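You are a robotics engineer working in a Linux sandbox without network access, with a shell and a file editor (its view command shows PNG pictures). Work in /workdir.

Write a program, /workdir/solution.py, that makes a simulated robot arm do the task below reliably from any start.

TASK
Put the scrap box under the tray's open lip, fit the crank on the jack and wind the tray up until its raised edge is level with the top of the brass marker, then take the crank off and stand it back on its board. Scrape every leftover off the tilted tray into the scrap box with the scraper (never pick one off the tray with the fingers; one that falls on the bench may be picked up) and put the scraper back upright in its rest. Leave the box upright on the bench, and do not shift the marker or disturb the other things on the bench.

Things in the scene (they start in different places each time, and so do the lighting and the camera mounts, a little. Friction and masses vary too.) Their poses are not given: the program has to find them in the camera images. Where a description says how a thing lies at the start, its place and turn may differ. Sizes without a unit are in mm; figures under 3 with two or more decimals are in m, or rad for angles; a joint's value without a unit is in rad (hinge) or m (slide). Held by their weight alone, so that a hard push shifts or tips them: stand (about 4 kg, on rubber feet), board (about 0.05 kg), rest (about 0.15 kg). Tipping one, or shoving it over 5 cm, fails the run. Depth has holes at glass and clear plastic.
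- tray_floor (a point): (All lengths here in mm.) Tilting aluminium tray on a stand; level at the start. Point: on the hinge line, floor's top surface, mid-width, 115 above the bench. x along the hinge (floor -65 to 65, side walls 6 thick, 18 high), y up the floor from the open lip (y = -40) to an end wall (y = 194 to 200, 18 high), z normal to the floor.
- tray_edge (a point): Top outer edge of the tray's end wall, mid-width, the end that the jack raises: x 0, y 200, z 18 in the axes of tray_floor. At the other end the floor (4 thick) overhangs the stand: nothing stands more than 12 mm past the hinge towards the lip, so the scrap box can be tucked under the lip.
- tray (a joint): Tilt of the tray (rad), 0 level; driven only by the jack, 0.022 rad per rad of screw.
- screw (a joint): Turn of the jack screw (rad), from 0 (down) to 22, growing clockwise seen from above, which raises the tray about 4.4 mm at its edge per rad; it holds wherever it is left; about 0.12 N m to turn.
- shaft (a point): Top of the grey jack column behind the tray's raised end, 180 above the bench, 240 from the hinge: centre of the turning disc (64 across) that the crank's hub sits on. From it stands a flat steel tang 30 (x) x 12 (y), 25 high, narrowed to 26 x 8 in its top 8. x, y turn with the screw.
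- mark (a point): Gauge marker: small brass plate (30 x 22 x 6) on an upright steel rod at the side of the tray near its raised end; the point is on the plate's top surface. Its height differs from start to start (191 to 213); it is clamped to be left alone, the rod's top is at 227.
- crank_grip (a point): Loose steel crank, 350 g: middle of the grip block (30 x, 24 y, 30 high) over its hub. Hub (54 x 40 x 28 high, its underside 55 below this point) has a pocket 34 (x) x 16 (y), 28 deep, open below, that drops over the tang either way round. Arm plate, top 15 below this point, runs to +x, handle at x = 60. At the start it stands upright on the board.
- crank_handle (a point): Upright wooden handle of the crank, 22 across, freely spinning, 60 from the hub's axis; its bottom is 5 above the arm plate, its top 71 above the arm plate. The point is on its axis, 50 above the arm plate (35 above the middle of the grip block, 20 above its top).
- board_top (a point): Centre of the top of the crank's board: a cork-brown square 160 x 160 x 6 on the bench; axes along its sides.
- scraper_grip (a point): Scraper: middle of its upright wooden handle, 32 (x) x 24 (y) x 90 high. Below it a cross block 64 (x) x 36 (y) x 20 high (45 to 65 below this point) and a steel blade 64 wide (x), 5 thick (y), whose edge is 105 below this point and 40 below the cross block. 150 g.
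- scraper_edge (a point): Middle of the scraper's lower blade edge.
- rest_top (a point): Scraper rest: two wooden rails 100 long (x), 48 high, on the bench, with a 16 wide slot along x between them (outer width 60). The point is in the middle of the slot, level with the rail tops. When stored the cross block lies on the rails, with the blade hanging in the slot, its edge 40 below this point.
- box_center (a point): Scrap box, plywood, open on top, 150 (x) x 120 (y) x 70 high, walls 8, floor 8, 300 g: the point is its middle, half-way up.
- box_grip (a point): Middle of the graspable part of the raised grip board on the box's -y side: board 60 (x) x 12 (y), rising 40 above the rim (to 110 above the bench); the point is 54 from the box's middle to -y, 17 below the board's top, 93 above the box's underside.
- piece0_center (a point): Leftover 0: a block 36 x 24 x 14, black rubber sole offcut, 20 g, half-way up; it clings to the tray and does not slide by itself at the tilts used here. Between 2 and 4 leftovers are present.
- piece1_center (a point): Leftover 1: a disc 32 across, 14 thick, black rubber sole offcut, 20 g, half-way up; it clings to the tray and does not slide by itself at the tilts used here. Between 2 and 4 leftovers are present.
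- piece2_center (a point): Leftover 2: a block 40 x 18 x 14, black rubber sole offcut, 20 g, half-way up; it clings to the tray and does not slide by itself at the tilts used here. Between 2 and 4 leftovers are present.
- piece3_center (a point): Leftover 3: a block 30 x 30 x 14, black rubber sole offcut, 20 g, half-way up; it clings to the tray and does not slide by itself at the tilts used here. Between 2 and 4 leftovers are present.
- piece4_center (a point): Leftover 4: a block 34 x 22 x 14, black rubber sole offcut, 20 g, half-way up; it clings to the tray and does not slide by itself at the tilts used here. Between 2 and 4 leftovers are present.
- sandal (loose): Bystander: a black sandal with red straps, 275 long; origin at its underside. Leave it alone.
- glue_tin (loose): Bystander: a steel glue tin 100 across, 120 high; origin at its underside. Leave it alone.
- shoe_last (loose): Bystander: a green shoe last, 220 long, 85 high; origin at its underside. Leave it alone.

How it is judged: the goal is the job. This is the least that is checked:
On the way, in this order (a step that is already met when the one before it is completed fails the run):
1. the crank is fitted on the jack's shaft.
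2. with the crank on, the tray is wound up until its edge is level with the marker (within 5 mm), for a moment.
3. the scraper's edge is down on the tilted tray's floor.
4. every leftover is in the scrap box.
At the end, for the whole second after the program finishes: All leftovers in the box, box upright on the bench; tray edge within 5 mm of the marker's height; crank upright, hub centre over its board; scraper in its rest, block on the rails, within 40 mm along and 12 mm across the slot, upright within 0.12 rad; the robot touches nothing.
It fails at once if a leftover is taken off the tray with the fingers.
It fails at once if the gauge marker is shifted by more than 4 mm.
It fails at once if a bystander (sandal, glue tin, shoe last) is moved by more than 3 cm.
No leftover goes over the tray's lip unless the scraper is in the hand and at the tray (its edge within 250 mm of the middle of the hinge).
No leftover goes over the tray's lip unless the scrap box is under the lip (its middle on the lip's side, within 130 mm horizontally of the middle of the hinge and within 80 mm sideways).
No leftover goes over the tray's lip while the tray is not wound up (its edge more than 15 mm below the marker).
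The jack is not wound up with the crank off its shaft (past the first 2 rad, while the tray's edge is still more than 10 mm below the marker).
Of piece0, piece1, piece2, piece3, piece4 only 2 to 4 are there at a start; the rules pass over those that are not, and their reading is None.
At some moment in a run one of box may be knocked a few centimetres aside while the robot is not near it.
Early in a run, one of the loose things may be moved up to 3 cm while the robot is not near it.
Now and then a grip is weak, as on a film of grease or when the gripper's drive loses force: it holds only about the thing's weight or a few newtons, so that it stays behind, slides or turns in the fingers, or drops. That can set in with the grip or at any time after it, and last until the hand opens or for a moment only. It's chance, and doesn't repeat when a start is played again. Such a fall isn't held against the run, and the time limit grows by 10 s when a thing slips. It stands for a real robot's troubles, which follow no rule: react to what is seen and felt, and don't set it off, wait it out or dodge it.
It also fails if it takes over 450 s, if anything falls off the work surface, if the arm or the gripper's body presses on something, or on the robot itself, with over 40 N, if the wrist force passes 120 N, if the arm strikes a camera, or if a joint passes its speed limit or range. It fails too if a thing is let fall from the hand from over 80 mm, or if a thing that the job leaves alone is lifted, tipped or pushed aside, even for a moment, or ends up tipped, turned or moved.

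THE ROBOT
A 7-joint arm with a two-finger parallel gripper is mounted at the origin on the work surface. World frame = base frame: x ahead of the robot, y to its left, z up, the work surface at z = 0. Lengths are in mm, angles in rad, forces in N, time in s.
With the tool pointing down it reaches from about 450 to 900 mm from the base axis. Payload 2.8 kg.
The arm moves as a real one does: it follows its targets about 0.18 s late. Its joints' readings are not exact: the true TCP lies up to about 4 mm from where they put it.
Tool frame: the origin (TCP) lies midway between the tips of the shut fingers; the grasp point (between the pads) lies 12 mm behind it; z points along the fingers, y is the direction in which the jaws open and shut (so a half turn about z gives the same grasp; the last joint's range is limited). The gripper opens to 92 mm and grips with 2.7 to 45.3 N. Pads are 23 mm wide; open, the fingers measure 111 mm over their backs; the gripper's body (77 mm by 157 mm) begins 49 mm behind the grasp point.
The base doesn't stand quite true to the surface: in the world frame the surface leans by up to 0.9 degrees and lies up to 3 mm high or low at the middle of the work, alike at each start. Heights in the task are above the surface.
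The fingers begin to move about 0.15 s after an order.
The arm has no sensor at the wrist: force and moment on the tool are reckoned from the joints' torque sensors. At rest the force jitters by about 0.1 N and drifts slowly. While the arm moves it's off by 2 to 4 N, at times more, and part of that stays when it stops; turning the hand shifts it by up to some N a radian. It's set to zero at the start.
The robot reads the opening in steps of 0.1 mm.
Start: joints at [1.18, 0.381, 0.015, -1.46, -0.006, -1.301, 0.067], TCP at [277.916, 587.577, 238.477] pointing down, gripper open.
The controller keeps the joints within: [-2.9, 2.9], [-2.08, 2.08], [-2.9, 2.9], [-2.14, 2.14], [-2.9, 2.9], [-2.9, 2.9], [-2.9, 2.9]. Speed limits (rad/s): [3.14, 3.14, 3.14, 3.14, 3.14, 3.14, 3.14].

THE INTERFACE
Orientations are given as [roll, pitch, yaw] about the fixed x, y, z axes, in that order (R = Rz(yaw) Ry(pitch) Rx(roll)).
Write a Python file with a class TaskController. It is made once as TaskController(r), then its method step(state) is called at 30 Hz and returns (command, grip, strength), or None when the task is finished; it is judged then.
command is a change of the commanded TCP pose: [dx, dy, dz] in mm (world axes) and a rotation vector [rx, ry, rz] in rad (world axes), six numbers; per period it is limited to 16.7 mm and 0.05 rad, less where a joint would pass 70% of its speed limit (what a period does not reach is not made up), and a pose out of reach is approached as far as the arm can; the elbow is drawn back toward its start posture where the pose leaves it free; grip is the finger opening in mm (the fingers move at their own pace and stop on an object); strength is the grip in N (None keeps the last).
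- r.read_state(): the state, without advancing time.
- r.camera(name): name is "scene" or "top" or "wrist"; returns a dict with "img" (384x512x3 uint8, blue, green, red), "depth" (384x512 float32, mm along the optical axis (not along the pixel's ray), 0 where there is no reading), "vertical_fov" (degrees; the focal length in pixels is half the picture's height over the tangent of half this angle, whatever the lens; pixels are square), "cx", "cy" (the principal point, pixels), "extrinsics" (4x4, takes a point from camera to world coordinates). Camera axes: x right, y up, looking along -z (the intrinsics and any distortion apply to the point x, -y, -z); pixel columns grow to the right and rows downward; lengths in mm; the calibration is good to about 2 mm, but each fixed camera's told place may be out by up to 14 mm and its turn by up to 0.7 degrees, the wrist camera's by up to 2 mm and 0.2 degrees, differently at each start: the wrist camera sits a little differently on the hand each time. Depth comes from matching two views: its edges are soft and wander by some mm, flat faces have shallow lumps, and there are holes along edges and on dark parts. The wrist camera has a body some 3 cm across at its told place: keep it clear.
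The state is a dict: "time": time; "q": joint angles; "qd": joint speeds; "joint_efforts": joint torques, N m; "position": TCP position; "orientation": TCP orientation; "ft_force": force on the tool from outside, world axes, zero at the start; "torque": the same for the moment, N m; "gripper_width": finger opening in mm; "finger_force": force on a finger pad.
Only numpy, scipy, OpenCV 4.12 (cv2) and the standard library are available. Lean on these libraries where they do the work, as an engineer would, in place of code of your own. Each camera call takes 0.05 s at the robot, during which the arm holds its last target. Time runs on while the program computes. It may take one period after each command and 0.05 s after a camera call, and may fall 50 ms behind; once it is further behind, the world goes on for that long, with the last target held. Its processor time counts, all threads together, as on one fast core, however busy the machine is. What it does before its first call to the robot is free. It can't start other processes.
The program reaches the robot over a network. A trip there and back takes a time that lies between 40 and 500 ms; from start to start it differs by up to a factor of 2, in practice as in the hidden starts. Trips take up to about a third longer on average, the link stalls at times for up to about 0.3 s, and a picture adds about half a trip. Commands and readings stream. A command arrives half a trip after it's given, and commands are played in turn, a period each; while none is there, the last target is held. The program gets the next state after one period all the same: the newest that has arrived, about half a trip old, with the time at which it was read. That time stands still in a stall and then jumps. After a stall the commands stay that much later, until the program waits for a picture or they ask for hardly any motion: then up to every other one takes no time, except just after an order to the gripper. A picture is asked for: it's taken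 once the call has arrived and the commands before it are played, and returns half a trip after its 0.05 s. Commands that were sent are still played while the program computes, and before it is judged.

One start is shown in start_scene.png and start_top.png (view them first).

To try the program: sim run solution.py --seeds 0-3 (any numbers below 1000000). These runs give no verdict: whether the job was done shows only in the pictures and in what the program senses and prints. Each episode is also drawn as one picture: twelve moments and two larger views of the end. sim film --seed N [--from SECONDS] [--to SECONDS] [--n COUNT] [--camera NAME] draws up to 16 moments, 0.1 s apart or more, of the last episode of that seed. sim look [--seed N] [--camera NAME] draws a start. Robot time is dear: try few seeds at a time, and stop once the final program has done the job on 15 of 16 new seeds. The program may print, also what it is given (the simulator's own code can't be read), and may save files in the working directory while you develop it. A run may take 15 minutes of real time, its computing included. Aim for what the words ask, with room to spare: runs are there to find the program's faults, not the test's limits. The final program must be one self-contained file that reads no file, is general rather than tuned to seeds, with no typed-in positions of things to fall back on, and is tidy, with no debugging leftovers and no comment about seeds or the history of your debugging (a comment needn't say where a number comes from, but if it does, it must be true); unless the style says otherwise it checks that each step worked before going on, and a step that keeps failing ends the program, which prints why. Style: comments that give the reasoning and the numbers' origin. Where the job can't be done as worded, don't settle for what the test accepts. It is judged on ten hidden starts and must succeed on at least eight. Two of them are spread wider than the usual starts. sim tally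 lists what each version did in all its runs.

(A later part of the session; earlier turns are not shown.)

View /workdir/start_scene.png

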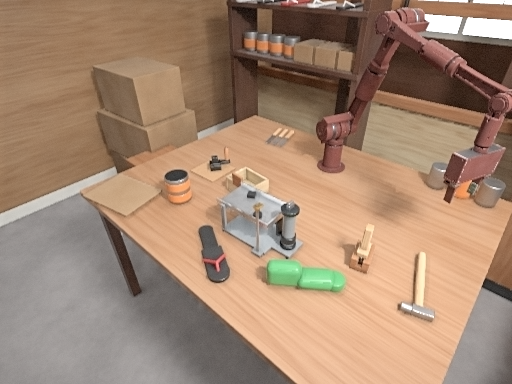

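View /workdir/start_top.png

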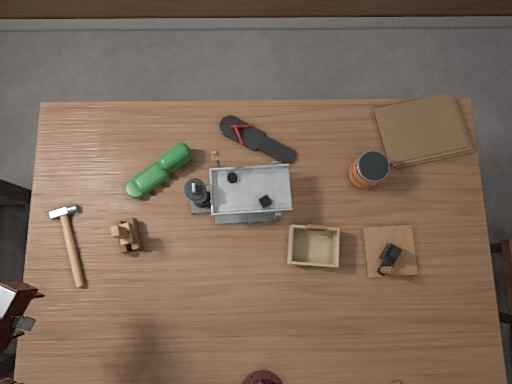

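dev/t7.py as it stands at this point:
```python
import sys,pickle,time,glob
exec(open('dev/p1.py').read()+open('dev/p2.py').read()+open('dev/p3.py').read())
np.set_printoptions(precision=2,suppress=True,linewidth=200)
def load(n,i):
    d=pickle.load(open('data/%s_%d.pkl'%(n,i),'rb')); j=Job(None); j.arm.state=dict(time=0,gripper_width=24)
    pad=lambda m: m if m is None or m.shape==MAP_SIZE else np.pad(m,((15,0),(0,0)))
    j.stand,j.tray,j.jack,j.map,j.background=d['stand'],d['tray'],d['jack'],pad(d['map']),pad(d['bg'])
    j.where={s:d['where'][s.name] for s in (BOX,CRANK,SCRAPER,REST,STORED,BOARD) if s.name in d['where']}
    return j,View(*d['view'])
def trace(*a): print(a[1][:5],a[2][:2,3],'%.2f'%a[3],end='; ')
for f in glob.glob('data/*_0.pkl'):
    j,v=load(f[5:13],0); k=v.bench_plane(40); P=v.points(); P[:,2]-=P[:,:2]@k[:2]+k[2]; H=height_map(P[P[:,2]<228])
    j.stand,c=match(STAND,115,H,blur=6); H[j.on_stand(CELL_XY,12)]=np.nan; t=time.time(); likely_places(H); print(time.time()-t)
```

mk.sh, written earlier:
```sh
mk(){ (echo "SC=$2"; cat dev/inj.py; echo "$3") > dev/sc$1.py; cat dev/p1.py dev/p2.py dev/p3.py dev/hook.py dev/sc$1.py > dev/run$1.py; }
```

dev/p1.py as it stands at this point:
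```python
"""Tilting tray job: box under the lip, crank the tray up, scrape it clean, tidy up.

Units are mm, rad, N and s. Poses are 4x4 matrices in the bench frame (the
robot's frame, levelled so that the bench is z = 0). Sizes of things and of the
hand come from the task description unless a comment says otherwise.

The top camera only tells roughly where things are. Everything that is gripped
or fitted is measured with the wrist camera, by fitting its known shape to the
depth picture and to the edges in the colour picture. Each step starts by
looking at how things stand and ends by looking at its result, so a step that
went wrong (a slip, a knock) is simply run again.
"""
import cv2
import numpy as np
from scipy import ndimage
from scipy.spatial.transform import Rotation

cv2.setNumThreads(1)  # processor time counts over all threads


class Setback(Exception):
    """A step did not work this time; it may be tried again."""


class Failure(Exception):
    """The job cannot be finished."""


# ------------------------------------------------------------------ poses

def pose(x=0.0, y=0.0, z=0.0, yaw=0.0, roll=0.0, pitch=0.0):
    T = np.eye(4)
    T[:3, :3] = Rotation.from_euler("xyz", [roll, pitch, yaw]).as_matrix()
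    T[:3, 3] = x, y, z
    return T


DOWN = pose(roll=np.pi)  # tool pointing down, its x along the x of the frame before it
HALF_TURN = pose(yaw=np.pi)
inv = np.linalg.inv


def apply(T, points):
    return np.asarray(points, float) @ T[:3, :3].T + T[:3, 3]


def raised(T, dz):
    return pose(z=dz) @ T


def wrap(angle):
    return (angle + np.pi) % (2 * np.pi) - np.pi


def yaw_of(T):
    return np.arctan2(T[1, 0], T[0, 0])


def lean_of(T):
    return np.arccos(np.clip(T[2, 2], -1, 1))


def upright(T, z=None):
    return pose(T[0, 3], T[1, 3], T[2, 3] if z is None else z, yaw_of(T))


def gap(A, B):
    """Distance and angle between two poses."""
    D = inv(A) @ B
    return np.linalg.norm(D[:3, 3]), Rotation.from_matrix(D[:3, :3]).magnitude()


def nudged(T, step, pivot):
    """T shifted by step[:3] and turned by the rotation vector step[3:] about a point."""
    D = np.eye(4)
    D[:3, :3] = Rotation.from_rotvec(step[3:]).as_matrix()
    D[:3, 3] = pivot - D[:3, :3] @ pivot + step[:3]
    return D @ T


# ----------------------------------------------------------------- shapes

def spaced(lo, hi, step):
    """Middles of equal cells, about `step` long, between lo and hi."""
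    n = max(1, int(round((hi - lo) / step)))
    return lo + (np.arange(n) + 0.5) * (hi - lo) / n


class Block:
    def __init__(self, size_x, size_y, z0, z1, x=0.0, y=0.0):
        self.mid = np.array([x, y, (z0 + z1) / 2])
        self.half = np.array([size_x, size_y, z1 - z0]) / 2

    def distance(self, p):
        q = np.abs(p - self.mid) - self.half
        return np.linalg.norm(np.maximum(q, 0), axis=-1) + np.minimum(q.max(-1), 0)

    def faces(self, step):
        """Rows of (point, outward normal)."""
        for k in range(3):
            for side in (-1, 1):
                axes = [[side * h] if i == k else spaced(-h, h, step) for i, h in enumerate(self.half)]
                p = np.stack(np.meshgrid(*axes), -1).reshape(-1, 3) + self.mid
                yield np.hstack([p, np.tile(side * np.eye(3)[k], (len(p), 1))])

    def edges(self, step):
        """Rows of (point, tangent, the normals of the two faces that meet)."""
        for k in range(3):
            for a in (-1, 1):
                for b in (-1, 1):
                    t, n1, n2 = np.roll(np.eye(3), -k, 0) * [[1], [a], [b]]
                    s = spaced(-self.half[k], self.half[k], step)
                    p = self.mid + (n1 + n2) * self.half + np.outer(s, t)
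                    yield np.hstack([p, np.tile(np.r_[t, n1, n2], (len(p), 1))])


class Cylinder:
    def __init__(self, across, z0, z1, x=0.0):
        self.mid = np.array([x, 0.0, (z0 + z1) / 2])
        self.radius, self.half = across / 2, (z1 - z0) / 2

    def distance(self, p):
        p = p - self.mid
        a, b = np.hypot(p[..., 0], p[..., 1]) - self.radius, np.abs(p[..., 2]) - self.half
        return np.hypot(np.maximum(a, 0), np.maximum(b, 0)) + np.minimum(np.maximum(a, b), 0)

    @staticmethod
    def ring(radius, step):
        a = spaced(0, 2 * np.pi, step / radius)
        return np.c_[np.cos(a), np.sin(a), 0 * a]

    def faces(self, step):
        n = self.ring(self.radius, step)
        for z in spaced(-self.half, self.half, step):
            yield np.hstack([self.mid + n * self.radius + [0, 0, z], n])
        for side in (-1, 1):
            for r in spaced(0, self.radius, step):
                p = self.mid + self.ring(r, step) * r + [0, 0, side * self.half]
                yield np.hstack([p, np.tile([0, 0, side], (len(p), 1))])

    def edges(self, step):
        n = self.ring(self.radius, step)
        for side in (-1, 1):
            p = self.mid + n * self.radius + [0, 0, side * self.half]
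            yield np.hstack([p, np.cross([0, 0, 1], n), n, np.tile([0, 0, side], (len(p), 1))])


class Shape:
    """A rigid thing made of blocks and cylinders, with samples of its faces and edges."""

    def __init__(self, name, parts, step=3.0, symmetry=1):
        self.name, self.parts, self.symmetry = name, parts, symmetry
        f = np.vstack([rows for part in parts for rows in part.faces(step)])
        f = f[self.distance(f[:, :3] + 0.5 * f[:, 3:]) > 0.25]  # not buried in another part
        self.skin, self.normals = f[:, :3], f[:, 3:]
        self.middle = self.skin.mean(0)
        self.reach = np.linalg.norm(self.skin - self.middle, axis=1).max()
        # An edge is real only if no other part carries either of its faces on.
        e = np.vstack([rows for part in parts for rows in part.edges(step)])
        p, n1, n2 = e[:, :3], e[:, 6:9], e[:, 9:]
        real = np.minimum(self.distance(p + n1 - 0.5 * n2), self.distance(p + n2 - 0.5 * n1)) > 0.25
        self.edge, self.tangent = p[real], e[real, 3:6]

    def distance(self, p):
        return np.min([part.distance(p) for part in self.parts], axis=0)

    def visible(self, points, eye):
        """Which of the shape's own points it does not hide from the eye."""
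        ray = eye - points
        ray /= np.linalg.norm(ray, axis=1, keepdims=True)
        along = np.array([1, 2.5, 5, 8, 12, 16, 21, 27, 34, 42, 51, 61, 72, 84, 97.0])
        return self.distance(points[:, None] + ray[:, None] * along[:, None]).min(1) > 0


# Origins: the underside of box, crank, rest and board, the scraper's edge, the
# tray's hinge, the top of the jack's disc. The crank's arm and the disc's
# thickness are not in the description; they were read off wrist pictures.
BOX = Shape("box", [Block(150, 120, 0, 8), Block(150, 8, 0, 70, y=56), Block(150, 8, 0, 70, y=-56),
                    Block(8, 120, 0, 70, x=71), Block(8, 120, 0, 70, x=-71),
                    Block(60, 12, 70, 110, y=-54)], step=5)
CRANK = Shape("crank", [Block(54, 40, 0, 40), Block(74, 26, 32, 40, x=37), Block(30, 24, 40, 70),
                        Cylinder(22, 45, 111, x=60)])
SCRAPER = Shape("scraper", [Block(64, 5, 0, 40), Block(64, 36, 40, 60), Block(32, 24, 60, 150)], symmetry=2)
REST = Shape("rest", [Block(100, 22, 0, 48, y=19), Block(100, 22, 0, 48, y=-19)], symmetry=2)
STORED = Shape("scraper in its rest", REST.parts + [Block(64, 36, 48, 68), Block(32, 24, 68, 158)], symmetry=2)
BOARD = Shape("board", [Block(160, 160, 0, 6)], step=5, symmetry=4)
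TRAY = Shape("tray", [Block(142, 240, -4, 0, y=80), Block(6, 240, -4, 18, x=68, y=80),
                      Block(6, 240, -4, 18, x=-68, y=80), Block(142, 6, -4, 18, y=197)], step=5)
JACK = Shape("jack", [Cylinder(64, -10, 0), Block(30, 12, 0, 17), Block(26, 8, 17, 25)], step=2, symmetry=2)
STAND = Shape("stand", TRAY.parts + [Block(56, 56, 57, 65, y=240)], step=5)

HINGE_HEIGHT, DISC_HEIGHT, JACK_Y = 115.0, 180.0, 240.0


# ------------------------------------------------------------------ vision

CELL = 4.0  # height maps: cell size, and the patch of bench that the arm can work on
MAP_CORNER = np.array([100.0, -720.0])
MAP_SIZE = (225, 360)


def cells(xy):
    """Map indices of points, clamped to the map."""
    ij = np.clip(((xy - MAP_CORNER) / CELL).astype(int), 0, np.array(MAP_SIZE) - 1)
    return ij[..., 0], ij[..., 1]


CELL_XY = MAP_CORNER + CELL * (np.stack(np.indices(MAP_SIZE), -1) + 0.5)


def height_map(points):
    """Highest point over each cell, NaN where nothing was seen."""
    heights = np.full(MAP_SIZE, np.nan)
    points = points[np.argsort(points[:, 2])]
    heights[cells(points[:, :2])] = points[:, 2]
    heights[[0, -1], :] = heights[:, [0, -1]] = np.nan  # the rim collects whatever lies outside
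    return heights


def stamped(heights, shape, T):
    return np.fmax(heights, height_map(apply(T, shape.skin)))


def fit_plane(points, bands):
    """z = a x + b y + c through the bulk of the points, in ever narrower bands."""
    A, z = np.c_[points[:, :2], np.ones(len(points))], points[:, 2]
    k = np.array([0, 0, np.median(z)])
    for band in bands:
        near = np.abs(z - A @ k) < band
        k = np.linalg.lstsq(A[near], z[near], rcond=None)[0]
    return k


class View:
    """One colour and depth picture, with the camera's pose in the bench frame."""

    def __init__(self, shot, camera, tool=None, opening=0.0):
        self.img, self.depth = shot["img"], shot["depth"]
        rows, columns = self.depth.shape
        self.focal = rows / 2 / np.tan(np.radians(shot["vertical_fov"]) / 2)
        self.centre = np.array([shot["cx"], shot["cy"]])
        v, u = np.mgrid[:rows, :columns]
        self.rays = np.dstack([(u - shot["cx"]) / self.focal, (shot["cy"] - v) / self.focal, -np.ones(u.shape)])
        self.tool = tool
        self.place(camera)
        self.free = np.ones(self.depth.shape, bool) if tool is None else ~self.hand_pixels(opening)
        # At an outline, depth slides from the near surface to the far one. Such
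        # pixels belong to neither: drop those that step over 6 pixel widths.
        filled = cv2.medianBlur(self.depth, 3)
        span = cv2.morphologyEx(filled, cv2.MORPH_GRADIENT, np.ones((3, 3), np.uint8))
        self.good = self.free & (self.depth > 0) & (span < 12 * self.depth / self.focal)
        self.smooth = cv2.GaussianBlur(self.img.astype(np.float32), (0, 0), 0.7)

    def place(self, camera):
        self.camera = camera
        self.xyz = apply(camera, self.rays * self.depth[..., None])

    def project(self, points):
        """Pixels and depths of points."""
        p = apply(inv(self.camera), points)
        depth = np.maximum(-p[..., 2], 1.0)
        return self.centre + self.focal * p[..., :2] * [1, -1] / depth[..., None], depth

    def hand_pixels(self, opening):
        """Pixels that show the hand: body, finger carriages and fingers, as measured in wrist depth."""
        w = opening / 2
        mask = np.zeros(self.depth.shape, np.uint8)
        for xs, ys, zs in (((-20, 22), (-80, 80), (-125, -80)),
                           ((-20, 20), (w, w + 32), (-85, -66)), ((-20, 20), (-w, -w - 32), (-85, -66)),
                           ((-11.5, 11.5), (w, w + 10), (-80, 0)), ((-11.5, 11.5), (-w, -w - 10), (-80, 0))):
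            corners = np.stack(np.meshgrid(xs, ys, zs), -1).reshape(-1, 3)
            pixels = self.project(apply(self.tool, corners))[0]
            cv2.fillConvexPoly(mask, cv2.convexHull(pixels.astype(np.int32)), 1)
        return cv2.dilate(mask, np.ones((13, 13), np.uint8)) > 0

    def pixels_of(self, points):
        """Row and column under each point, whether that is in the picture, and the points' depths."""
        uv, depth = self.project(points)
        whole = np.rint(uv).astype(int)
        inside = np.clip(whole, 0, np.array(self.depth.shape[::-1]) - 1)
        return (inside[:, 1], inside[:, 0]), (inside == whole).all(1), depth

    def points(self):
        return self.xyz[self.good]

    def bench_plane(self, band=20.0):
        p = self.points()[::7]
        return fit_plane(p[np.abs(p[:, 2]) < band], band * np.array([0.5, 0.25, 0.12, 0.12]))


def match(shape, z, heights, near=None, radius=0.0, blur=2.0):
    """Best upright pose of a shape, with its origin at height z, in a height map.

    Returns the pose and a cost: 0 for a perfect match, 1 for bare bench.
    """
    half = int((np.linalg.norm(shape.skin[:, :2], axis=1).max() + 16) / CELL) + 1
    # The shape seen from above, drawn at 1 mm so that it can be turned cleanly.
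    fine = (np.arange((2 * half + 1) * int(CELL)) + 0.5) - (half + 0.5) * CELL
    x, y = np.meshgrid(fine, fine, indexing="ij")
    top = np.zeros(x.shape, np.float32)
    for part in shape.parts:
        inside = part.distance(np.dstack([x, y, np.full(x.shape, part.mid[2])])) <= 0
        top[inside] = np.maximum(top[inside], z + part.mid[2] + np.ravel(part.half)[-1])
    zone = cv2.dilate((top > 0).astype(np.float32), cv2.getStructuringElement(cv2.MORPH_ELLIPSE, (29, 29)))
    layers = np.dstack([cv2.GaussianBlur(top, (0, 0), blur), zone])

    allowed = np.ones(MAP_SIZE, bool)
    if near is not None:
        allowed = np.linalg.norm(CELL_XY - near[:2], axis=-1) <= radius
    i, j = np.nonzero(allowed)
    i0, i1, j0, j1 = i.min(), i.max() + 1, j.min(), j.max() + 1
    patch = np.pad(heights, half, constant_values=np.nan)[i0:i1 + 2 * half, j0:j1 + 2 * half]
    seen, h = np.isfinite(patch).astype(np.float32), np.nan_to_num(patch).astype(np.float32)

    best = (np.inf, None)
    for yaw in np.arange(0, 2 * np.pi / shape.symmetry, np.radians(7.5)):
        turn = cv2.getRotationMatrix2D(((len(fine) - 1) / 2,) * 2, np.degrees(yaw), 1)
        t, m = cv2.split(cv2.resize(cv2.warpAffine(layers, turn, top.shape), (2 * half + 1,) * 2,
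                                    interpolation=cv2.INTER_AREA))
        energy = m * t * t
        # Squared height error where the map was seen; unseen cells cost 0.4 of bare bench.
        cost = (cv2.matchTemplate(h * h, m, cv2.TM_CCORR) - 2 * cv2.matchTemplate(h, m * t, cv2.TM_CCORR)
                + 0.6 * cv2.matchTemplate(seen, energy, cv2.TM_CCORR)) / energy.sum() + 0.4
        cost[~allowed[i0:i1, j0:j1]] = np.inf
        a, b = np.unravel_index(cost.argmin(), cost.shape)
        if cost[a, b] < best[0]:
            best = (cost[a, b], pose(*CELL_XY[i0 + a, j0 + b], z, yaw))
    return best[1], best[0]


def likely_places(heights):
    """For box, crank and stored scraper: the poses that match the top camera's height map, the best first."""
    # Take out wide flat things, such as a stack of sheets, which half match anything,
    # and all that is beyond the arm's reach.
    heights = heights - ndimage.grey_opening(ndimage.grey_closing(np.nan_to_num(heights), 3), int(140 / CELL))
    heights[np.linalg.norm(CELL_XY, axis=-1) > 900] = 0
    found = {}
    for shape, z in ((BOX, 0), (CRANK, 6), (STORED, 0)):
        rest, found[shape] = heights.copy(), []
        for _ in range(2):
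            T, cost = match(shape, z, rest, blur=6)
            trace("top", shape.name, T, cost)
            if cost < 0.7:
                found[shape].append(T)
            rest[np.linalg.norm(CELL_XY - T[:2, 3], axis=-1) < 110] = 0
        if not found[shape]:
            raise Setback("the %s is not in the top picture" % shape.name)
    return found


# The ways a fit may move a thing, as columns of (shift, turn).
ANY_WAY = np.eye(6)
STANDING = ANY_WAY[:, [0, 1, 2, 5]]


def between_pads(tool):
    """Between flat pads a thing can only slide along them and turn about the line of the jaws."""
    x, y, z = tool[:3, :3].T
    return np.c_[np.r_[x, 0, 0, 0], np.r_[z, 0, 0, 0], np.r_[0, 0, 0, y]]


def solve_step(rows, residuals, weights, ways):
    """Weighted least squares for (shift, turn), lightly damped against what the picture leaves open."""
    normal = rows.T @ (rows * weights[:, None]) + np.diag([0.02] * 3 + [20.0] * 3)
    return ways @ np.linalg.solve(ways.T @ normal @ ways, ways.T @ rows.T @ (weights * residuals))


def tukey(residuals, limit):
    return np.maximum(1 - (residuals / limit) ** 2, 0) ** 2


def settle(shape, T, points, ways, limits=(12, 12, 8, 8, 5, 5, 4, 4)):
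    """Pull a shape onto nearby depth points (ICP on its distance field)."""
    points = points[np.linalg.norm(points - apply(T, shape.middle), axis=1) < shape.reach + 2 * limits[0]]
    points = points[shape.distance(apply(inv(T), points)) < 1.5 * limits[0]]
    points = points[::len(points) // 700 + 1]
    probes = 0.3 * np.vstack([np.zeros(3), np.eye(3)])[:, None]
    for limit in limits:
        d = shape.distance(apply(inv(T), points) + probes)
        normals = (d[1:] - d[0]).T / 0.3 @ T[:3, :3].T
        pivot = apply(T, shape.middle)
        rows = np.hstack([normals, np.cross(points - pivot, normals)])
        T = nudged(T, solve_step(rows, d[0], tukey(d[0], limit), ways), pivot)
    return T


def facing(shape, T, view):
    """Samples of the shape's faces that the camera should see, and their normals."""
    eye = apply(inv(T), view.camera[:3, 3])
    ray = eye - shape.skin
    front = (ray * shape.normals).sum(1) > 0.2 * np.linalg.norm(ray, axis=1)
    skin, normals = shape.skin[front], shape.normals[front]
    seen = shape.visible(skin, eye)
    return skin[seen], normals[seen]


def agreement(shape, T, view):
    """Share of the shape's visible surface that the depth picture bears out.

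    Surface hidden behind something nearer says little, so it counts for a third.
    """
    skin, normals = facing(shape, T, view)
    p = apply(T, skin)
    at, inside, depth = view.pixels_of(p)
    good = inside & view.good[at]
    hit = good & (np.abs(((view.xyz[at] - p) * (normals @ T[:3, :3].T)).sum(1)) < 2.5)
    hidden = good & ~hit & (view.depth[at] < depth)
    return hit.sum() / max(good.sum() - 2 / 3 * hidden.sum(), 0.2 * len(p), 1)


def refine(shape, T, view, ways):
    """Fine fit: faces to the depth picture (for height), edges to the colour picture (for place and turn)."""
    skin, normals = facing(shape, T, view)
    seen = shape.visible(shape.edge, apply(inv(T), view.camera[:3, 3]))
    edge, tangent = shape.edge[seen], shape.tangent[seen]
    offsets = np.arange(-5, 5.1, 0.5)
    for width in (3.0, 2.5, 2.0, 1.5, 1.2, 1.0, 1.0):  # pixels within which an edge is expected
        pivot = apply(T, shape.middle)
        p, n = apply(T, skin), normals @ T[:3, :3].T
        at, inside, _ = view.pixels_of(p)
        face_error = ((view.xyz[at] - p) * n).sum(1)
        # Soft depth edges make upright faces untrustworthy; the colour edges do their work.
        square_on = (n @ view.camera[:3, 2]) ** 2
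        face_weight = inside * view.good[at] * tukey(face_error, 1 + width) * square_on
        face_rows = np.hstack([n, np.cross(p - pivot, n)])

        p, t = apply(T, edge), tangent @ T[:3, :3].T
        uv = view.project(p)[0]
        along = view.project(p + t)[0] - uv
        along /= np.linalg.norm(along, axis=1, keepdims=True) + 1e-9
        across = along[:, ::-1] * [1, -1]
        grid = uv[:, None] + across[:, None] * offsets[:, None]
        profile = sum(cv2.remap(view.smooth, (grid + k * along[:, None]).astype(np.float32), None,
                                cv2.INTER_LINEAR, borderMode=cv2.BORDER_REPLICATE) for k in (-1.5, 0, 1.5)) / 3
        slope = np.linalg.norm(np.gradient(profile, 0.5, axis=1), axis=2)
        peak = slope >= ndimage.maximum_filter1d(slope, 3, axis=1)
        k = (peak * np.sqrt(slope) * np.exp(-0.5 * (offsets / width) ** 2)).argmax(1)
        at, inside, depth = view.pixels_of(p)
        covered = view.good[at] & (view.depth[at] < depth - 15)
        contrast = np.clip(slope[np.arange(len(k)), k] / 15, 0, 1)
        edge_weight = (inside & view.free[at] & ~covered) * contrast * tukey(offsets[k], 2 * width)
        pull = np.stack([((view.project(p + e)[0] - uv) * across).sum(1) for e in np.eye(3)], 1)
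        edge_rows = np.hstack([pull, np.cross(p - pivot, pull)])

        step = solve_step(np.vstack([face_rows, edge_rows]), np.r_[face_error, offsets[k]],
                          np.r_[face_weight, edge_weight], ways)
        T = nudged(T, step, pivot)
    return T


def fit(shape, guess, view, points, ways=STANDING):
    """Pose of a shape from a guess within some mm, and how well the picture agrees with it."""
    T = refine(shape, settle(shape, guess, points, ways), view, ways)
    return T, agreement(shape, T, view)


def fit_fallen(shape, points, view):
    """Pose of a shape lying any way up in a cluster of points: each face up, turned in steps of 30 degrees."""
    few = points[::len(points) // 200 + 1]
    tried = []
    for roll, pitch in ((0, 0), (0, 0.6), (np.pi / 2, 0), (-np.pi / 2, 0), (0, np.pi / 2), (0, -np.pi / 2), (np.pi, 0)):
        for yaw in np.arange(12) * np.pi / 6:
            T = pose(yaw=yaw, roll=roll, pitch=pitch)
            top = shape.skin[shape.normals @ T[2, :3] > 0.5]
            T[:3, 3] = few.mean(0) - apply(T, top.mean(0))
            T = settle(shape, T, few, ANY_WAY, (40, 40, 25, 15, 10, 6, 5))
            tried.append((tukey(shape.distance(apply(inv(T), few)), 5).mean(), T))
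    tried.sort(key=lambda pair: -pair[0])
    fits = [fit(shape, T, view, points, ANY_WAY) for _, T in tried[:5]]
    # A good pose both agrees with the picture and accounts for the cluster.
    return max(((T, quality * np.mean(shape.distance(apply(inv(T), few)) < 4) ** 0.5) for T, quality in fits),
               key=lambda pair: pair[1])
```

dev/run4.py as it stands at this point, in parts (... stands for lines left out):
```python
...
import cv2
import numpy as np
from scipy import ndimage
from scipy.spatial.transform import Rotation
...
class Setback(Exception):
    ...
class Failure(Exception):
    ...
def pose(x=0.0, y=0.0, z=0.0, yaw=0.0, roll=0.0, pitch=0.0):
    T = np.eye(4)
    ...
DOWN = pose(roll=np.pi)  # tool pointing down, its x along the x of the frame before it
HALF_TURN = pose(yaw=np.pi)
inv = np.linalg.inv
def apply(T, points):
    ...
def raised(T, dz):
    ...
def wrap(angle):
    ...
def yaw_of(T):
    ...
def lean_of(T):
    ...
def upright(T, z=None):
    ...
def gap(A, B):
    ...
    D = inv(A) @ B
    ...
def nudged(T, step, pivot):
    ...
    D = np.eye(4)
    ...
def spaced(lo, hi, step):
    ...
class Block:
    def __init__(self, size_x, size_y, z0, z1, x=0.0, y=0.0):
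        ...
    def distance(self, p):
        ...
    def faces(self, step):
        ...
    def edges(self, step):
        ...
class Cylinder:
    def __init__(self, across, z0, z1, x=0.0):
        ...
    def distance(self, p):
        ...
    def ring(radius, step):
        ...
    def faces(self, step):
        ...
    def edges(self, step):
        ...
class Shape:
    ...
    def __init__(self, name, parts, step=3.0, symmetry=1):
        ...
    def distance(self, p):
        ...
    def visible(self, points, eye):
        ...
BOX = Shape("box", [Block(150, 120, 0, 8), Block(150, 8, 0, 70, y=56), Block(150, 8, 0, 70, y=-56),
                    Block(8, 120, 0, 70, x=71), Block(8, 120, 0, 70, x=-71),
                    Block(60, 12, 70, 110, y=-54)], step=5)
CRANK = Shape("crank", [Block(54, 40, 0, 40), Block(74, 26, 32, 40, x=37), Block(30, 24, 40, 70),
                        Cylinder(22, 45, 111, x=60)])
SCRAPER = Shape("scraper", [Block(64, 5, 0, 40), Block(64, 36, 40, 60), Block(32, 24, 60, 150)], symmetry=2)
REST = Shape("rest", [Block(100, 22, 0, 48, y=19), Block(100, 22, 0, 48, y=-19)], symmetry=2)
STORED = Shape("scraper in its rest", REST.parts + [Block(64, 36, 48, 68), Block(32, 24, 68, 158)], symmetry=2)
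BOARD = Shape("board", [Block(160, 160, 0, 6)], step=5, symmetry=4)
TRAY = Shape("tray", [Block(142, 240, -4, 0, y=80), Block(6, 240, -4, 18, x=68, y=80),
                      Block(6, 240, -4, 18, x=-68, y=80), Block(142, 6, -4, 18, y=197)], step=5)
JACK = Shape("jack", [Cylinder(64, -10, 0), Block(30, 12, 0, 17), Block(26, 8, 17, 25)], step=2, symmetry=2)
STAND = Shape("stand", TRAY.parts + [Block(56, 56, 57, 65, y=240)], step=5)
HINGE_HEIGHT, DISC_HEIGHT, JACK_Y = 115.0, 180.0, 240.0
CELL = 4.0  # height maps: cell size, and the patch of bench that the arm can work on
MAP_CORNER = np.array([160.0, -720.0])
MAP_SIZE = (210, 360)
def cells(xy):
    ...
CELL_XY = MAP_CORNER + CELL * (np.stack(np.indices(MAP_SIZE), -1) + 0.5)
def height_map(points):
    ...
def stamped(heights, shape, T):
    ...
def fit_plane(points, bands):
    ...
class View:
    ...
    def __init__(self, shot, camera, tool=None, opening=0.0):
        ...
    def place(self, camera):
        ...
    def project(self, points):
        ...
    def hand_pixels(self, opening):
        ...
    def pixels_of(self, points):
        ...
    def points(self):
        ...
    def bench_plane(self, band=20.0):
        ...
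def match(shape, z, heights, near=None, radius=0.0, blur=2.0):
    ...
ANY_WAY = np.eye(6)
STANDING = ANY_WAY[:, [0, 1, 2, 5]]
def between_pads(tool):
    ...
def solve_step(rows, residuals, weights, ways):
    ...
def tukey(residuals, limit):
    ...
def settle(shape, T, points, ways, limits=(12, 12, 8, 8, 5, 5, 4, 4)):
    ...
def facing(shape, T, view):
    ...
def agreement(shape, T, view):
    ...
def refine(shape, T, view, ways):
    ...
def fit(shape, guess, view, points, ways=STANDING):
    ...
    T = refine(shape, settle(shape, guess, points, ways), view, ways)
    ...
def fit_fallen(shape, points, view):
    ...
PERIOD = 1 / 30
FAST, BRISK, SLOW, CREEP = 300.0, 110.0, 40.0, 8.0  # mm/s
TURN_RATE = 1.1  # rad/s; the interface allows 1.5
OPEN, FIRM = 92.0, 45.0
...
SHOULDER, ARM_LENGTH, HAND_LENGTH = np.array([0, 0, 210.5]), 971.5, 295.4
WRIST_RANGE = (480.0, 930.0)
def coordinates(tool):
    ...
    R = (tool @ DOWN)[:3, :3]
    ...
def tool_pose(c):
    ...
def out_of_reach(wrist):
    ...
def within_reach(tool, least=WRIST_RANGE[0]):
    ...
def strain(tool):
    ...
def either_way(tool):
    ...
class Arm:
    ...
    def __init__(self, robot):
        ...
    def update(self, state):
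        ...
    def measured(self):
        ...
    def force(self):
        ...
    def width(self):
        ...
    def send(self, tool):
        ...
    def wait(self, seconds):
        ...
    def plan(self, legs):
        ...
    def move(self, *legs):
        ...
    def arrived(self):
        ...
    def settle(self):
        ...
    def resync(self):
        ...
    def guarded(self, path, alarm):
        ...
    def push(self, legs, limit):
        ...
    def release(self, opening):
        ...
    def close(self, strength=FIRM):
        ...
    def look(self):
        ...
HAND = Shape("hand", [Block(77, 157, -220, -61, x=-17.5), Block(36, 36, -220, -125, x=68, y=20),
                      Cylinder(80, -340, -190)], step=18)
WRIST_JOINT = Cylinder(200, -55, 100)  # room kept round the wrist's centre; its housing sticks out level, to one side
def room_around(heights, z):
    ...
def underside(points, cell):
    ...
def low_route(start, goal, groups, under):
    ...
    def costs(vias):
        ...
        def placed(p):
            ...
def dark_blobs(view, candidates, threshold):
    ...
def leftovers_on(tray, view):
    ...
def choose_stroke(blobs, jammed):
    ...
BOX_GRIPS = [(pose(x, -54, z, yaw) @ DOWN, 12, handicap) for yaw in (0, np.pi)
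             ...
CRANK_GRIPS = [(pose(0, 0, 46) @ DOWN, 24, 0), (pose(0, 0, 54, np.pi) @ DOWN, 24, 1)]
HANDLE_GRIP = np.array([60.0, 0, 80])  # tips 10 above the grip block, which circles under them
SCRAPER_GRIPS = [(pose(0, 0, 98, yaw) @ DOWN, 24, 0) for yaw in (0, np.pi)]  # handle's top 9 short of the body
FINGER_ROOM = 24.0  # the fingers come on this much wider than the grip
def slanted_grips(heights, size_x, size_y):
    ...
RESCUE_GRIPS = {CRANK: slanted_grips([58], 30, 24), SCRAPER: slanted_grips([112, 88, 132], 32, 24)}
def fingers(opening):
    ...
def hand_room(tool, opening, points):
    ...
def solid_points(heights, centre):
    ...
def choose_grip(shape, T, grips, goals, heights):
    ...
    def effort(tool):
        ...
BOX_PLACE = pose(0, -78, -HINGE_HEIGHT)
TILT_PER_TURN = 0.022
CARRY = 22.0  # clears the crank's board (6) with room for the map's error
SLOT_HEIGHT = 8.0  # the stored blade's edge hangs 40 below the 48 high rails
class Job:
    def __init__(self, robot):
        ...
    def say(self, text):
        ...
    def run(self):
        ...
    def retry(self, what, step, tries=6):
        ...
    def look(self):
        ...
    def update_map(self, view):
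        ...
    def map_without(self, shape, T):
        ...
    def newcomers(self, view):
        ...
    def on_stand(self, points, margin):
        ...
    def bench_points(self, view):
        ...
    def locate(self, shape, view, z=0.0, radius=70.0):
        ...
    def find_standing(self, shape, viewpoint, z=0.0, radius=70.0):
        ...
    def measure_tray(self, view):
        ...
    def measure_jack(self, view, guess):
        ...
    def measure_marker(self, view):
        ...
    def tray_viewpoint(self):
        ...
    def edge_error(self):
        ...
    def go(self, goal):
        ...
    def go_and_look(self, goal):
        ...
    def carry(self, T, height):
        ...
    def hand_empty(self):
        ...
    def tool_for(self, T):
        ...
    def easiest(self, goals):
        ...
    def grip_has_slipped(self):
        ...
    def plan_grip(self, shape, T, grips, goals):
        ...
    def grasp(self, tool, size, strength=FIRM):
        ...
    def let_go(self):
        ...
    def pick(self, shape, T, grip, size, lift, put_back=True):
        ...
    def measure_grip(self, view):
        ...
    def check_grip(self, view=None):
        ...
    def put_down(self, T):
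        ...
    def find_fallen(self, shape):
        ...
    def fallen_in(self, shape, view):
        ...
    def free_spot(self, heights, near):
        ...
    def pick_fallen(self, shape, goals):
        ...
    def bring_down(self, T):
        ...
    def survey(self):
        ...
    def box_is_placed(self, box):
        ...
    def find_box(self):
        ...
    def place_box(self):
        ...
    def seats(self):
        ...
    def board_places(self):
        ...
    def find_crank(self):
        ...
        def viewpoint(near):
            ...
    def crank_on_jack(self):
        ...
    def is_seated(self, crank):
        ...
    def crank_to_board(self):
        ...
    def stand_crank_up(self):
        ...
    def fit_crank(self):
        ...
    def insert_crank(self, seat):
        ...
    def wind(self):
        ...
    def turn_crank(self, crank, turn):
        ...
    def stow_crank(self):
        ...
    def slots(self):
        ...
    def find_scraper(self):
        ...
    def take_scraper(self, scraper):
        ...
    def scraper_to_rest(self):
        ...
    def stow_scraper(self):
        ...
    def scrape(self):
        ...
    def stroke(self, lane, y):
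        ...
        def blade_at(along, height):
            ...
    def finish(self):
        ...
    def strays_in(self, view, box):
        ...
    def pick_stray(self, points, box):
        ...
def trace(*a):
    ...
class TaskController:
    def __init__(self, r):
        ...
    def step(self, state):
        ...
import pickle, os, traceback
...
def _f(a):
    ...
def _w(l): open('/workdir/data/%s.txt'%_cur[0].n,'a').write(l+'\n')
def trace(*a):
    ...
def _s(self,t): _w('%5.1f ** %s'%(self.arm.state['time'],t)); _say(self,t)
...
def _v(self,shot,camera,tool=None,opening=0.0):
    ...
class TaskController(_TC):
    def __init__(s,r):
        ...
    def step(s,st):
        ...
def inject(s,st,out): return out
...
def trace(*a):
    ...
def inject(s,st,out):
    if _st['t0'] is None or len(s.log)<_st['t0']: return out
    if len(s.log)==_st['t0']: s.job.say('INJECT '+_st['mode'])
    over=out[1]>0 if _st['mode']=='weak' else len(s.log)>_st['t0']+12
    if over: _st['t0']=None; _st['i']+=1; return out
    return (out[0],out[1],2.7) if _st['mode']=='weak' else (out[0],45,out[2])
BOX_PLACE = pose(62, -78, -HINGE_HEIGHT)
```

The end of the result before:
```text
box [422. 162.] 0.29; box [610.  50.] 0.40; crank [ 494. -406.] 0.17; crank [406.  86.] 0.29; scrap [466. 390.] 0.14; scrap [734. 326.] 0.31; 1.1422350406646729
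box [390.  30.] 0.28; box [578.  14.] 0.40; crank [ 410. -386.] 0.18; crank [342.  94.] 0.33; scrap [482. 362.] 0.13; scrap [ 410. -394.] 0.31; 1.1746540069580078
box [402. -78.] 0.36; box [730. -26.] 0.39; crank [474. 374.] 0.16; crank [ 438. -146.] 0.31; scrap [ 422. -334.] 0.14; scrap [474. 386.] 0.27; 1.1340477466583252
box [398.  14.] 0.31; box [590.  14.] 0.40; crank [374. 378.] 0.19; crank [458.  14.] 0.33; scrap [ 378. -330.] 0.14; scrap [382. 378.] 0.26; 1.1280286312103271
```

```bash
cd /workdir; python3 - <<'E'
s=open('dev/p1.py').read()
a=s.index("    # Take out wide flat"); b=s.index("    heights[np.linalg.norm(CELL_XY, axis=-1) > 900]")
s=s[:a]+'''    # Fill the small holes and count the rest as bench. Take out wide flat things, such
    # as a stack of sheets, which half match anything, and all that is out of reach.
    heights = np.where(np.isfinite(heights), heights, ndimage.grey_closing(np.nan_to_num(heights), 3))
    heights = heights - ndimage.grey_opening(heights, int(140 / CELL))
'''+s[b:]
open('dev/p1.py','w').write(s)
E
OMP_NUM_THREADS=1 OPENBLAS_NUM_THREADS=1 python3 dev/t7.py
```

```text
box [454. 662.] 0.35; box [442.  38.] 0.37; crank [ 494. -410.] 0.21; crank [410.  86.] 0.28; scrap [466. 386.] 0.19; scrap [ 498. -406.] 0.29; 1.1378700733184814
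box [514. 566.] 0.35; box [390.  30.] 0.39; crank [ 410. -382.] 0.25; crank [342.  94.] 0.29; scrap [482. 358.] 0.18; scrap [ 410. -386.] 0.30; 1.178511381149292
box [474. 670.] 0.33; box [ 118. -386.] 0.41; crank [470. 370.] 0.21; crank [398. 594.] 0.28; scrap [ 422. -334.] 0.20; scrap [470. 386.] 0.30; 1.1799025535583496
box [402. 646.] 0.35; box [142. 398.] 0.39; crank [370. 374.] 0.20; crank [358. 582.] 0.30; scrap [ 378. -326.] 0.22; scrap [382. 374.] 0.28; 1.0504350662231445
```

```bash
cd /workdir; python3 - <<'E'
s=open('dev/p1.py').read()
a=s.index("    # Fill the small holes"); b=s.index("    heights[np.linalg.norm(CELL_XY, axis=-1) > 900]")
s=s[:a]+'''    # Wide unseen patches and wide flat things, such as a stack of sheets, half match
    # anything: count them as bare bench, and so all that is out of reach.
    heights = np.where(ndimage.binary_opening(np.isnan(heights), np.ones((8, 8))), 0, heights)
    heights = heights - ndimage.grey_opening(ndimage.grey_closing(np.nan_to_num(heights), 3), int(140 / CELL))
'''+s[b:]
s=s.replace("np.pad(heights, half, constant_values=np.nan)","np.pad(heights, half)")
open('dev/p1.py','w').write(s)
E
OMP_NUM_THREADS=1 OPENBLAS_NUM_THREADS=1 python3 dev/t7.py
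. dev/mk.sh
mk 1 "[('route:crank',1,2.2,'drop')]"
mk 2 "[('route:crank',2,1.5,'drop'),('land:scraper',1,1.5,'drop')]"
mk 3 "[('grip:scraper',1,1.0,'drop')]"
mk 4 "[]" "BOX_PLACE = pose(62, -78, -HINGE_HEIGHT)"
sim run dev/run1.py --seeds 12 > dev/o1.txt 2>&1 &
sim run dev/run2.py --seeds 13 > dev/o2.txt 2>&1 &
sim run dev/run3.py --seeds 11 > dev/o3.txt 2>&1 &
sim run dev/run4.py --seeds 14 > dev/o4.txt 2>&1 &
wait; cat dev/o[1-4].txt
```

```text
box [422. 162.] 0.29; box [526. 574.] 0.56; crank [ 494. -406.] 0.17; crank [406.  86.] 0.29; scrap [466. 386.] 0.15; scrap [ 498. -410.] 0.31; 1.1456727981567383
box [390.  30.] 0.28; box [514. 566.] 0.51; crank [ 410. -386.] 0.18; crank [342.  94.] 0.33; scrap [482. 358.] 0.17; scrap [ 410. -394.] 0.31; 1.2081866264343262
box [402. -78.] 0.36; box [434. 342.] 0.56; crank [474. 374.] 0.17; crank [ 438. -146.] 0.31; scrap [ 422. -334.] 0.17; scrap [474. 386.] 0.27; 1.2111477851867676
box [398.  14.] 0.31; box [402. 646.] 0.54; crank [374. 378.] 0.19; crank [458.  14.] 0.33; scrap [ 378. -326.] 0.22; scrap [382. 378.] 0.26; 1.2500898838043213
seed 12: ran (132.48 s, 6.18 s of it while the program computed)
  peaks (forces smoothed over 0.04 s; joint_speed as a share of its limit): {'wrist_N': 10.65, 'joint_speed': 0.4}
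  printed:
    data 5fb92bb5
     15.8 s  3 leftovers on the tray
     15.8 s  done: survey the bench
     43.9 s  done: put the box under the lip
     60.0 s  INJECT drop
     64.6 s  setback while trying to fit the crank: the crank was lost from the grip
     97.1 s  done: fit the crank
     98.5 s  the tray's edge is -66.0 mm from the marker (199.6)
    121.7 s  the tray's edge is +0.7 mm from the marker (199.3)
    121.7 s  done: wind the tray up
    123.2 s  setback while trying to put the crank back: there is no way to get hold of the crank
    124.8 s  setback while trying to put the crank back: there is no way to get hold of the crank
    126.3 s  setback while trying to put the crank back: there is no way to get hold of the crank
    127.8 s  setback while trying to put the crank back: there is no way to get hold of the crank
    129.4 s  setback while trying to put the crank back: there is no way to get hold of the crank
    130.9 s  setback while trying to put the crank back: there is no way to get hold of the crank
    130.9 s  giving up: could not put the crank back in 6 tries
seed 12 drawn, picture: /workdir/pics/film_17_12.png
1 run
seed 13: ran (205.14 s, 10.75 s of it while the program computed)
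  peaks (forces smoothed over 0.04 s; joint_speed as a share of its limit): {'wrist_N': 26.54, 'joint_speed': 0.41}
  printed:
    data 88f1b9b1
     15.6 s  2 leftovers on the tray
     15.6 s  done: survey the bench
     28.6 s  setback while trying to put the box under the lip: the fingers closed to 12.0 mm with 10 N on a 12 mm grip
     53.1 s  done: put the box under the lip
     76.4 s  done: fit the crank
     77.8 s  the tray's edge is -59.6 mm from the marker (193.4)
    100.0 s  the tray's edge is +0.1 mm from the marker (193.6)
    100.0 s  done: wind the tray up
    110.9 s  INJECT drop
    115.4 s  setback while trying to put the crank back: the crank was lost from the grip
    122.5 s  looking for the fallen crank
    134.8 s  setback while trying to put the crank back: the fingers came down on something
    141.1 s  looking for the fallen crank
    151.9 s  setback while trying to put the crank back: the fingers came down on something
    158.3 s  looking for the fallen crank
    169.1 s  setback while trying to put the crank back: the fingers came down on something
    175.4 s  looking for the fallen crank
    186.4 s  setback while trying to put the crank back: the fingers came down on something
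    192.8 s  looking for the fallen crank
    203.4 s  setback while trying to put the crank back: the fingers came down on something
    203.4 s  giving up: could not put the crank back in 6 tries
seed 13 drawn, picture: /workdir/pics/film_16_13.png
1 run
seed 11: ran (247.72 s, 10.5 s of it while the program computed)
  peaks (forces smoothed over 0.04 s; joint_speed as a share of its limit): {'wrist_N': 11.41, 'joint_speed': 0.49}
  printed:
    data cc6ffff7
     14.9 s  4 leftovers on the tray
     14.9 s  done: survey the bench
     37.7 s  setback while trying to put the box under the lip: the box is not square under the lip
     54.4 s  done: put the box under the lip
     75.7 s  done: fit the crank
     77.0 s  the tray's edge is -61.3 mm from the marker (195.2)
     99.0 s  the tray's edge is +0.1 mm from the marker (195.0)
     99.0 s  done: wind the tray up
    109.3 s  setback while trying to put the crank back: the crank slipped as it was lifted
    129.8 s  done: put the crank back
    142.6 s  INJECT drop
    145.9 s  setback while trying to scrape the tray: the scraper was lost from the grip
    148.3 s  looking for the fallen scraper
    232.4 s  done: scrape the tray
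    243.7 s  done: put the scraper back
    246.0 s  done: check tray, box and bench
    246.0 s  the job is done
seed 11 drawn, picture: /workdir/pics/film_18_11.png
1 run
seed 14: ran (242.02 s, 10.25 s of it while the program computed)
  peaks (forces smoothed over 0.04 s; joint_speed as a share of its limit): {'wrist_N': 14.12, 'joint_speed': 0.5}
  printed:
    data 1211d213
     15.3 s  3 leftovers on the tray
     15.3 s  done: survey the bench
     30.0 s  setback while trying to put the box under the lip: the fingers closed to 0.5 mm with 0 N on a 12 mm grip
     58.4 s  done: put the box under the lip
     80.8 s  done: fit the crank
     82.2 s  the tray's edge is -73.1 mm from the marker (207.5)
    107.4 s  the tray's edge is +0.8 mm from the marker (207.4)
    107.4 s  done: wind the tray up
    127.6 s  done: put the crank back
    145.5 s  setback while trying to scrape the tray: the scraper's rest is not seen
    164.4 s  setback while trying to scrape the tray: the scraper's rest is not seen
    183.4 s  setback while trying to scrape the tray: the scraper's rest is not seen
    202.4 s  setback while trying to scrape the tray: the scraper's rest is not seen
    221.5 s  setback while trying to scrape the tray: the scraper's rest is not seen
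    240.4 s  setback while trying to scrape the tray: the scraper's rest is not seen
    240.4 s  giving up: could not scrape the tray in 6 tries
seed 14 drawn, picture: /workdir/pics/film_15_14.png
1 run
```

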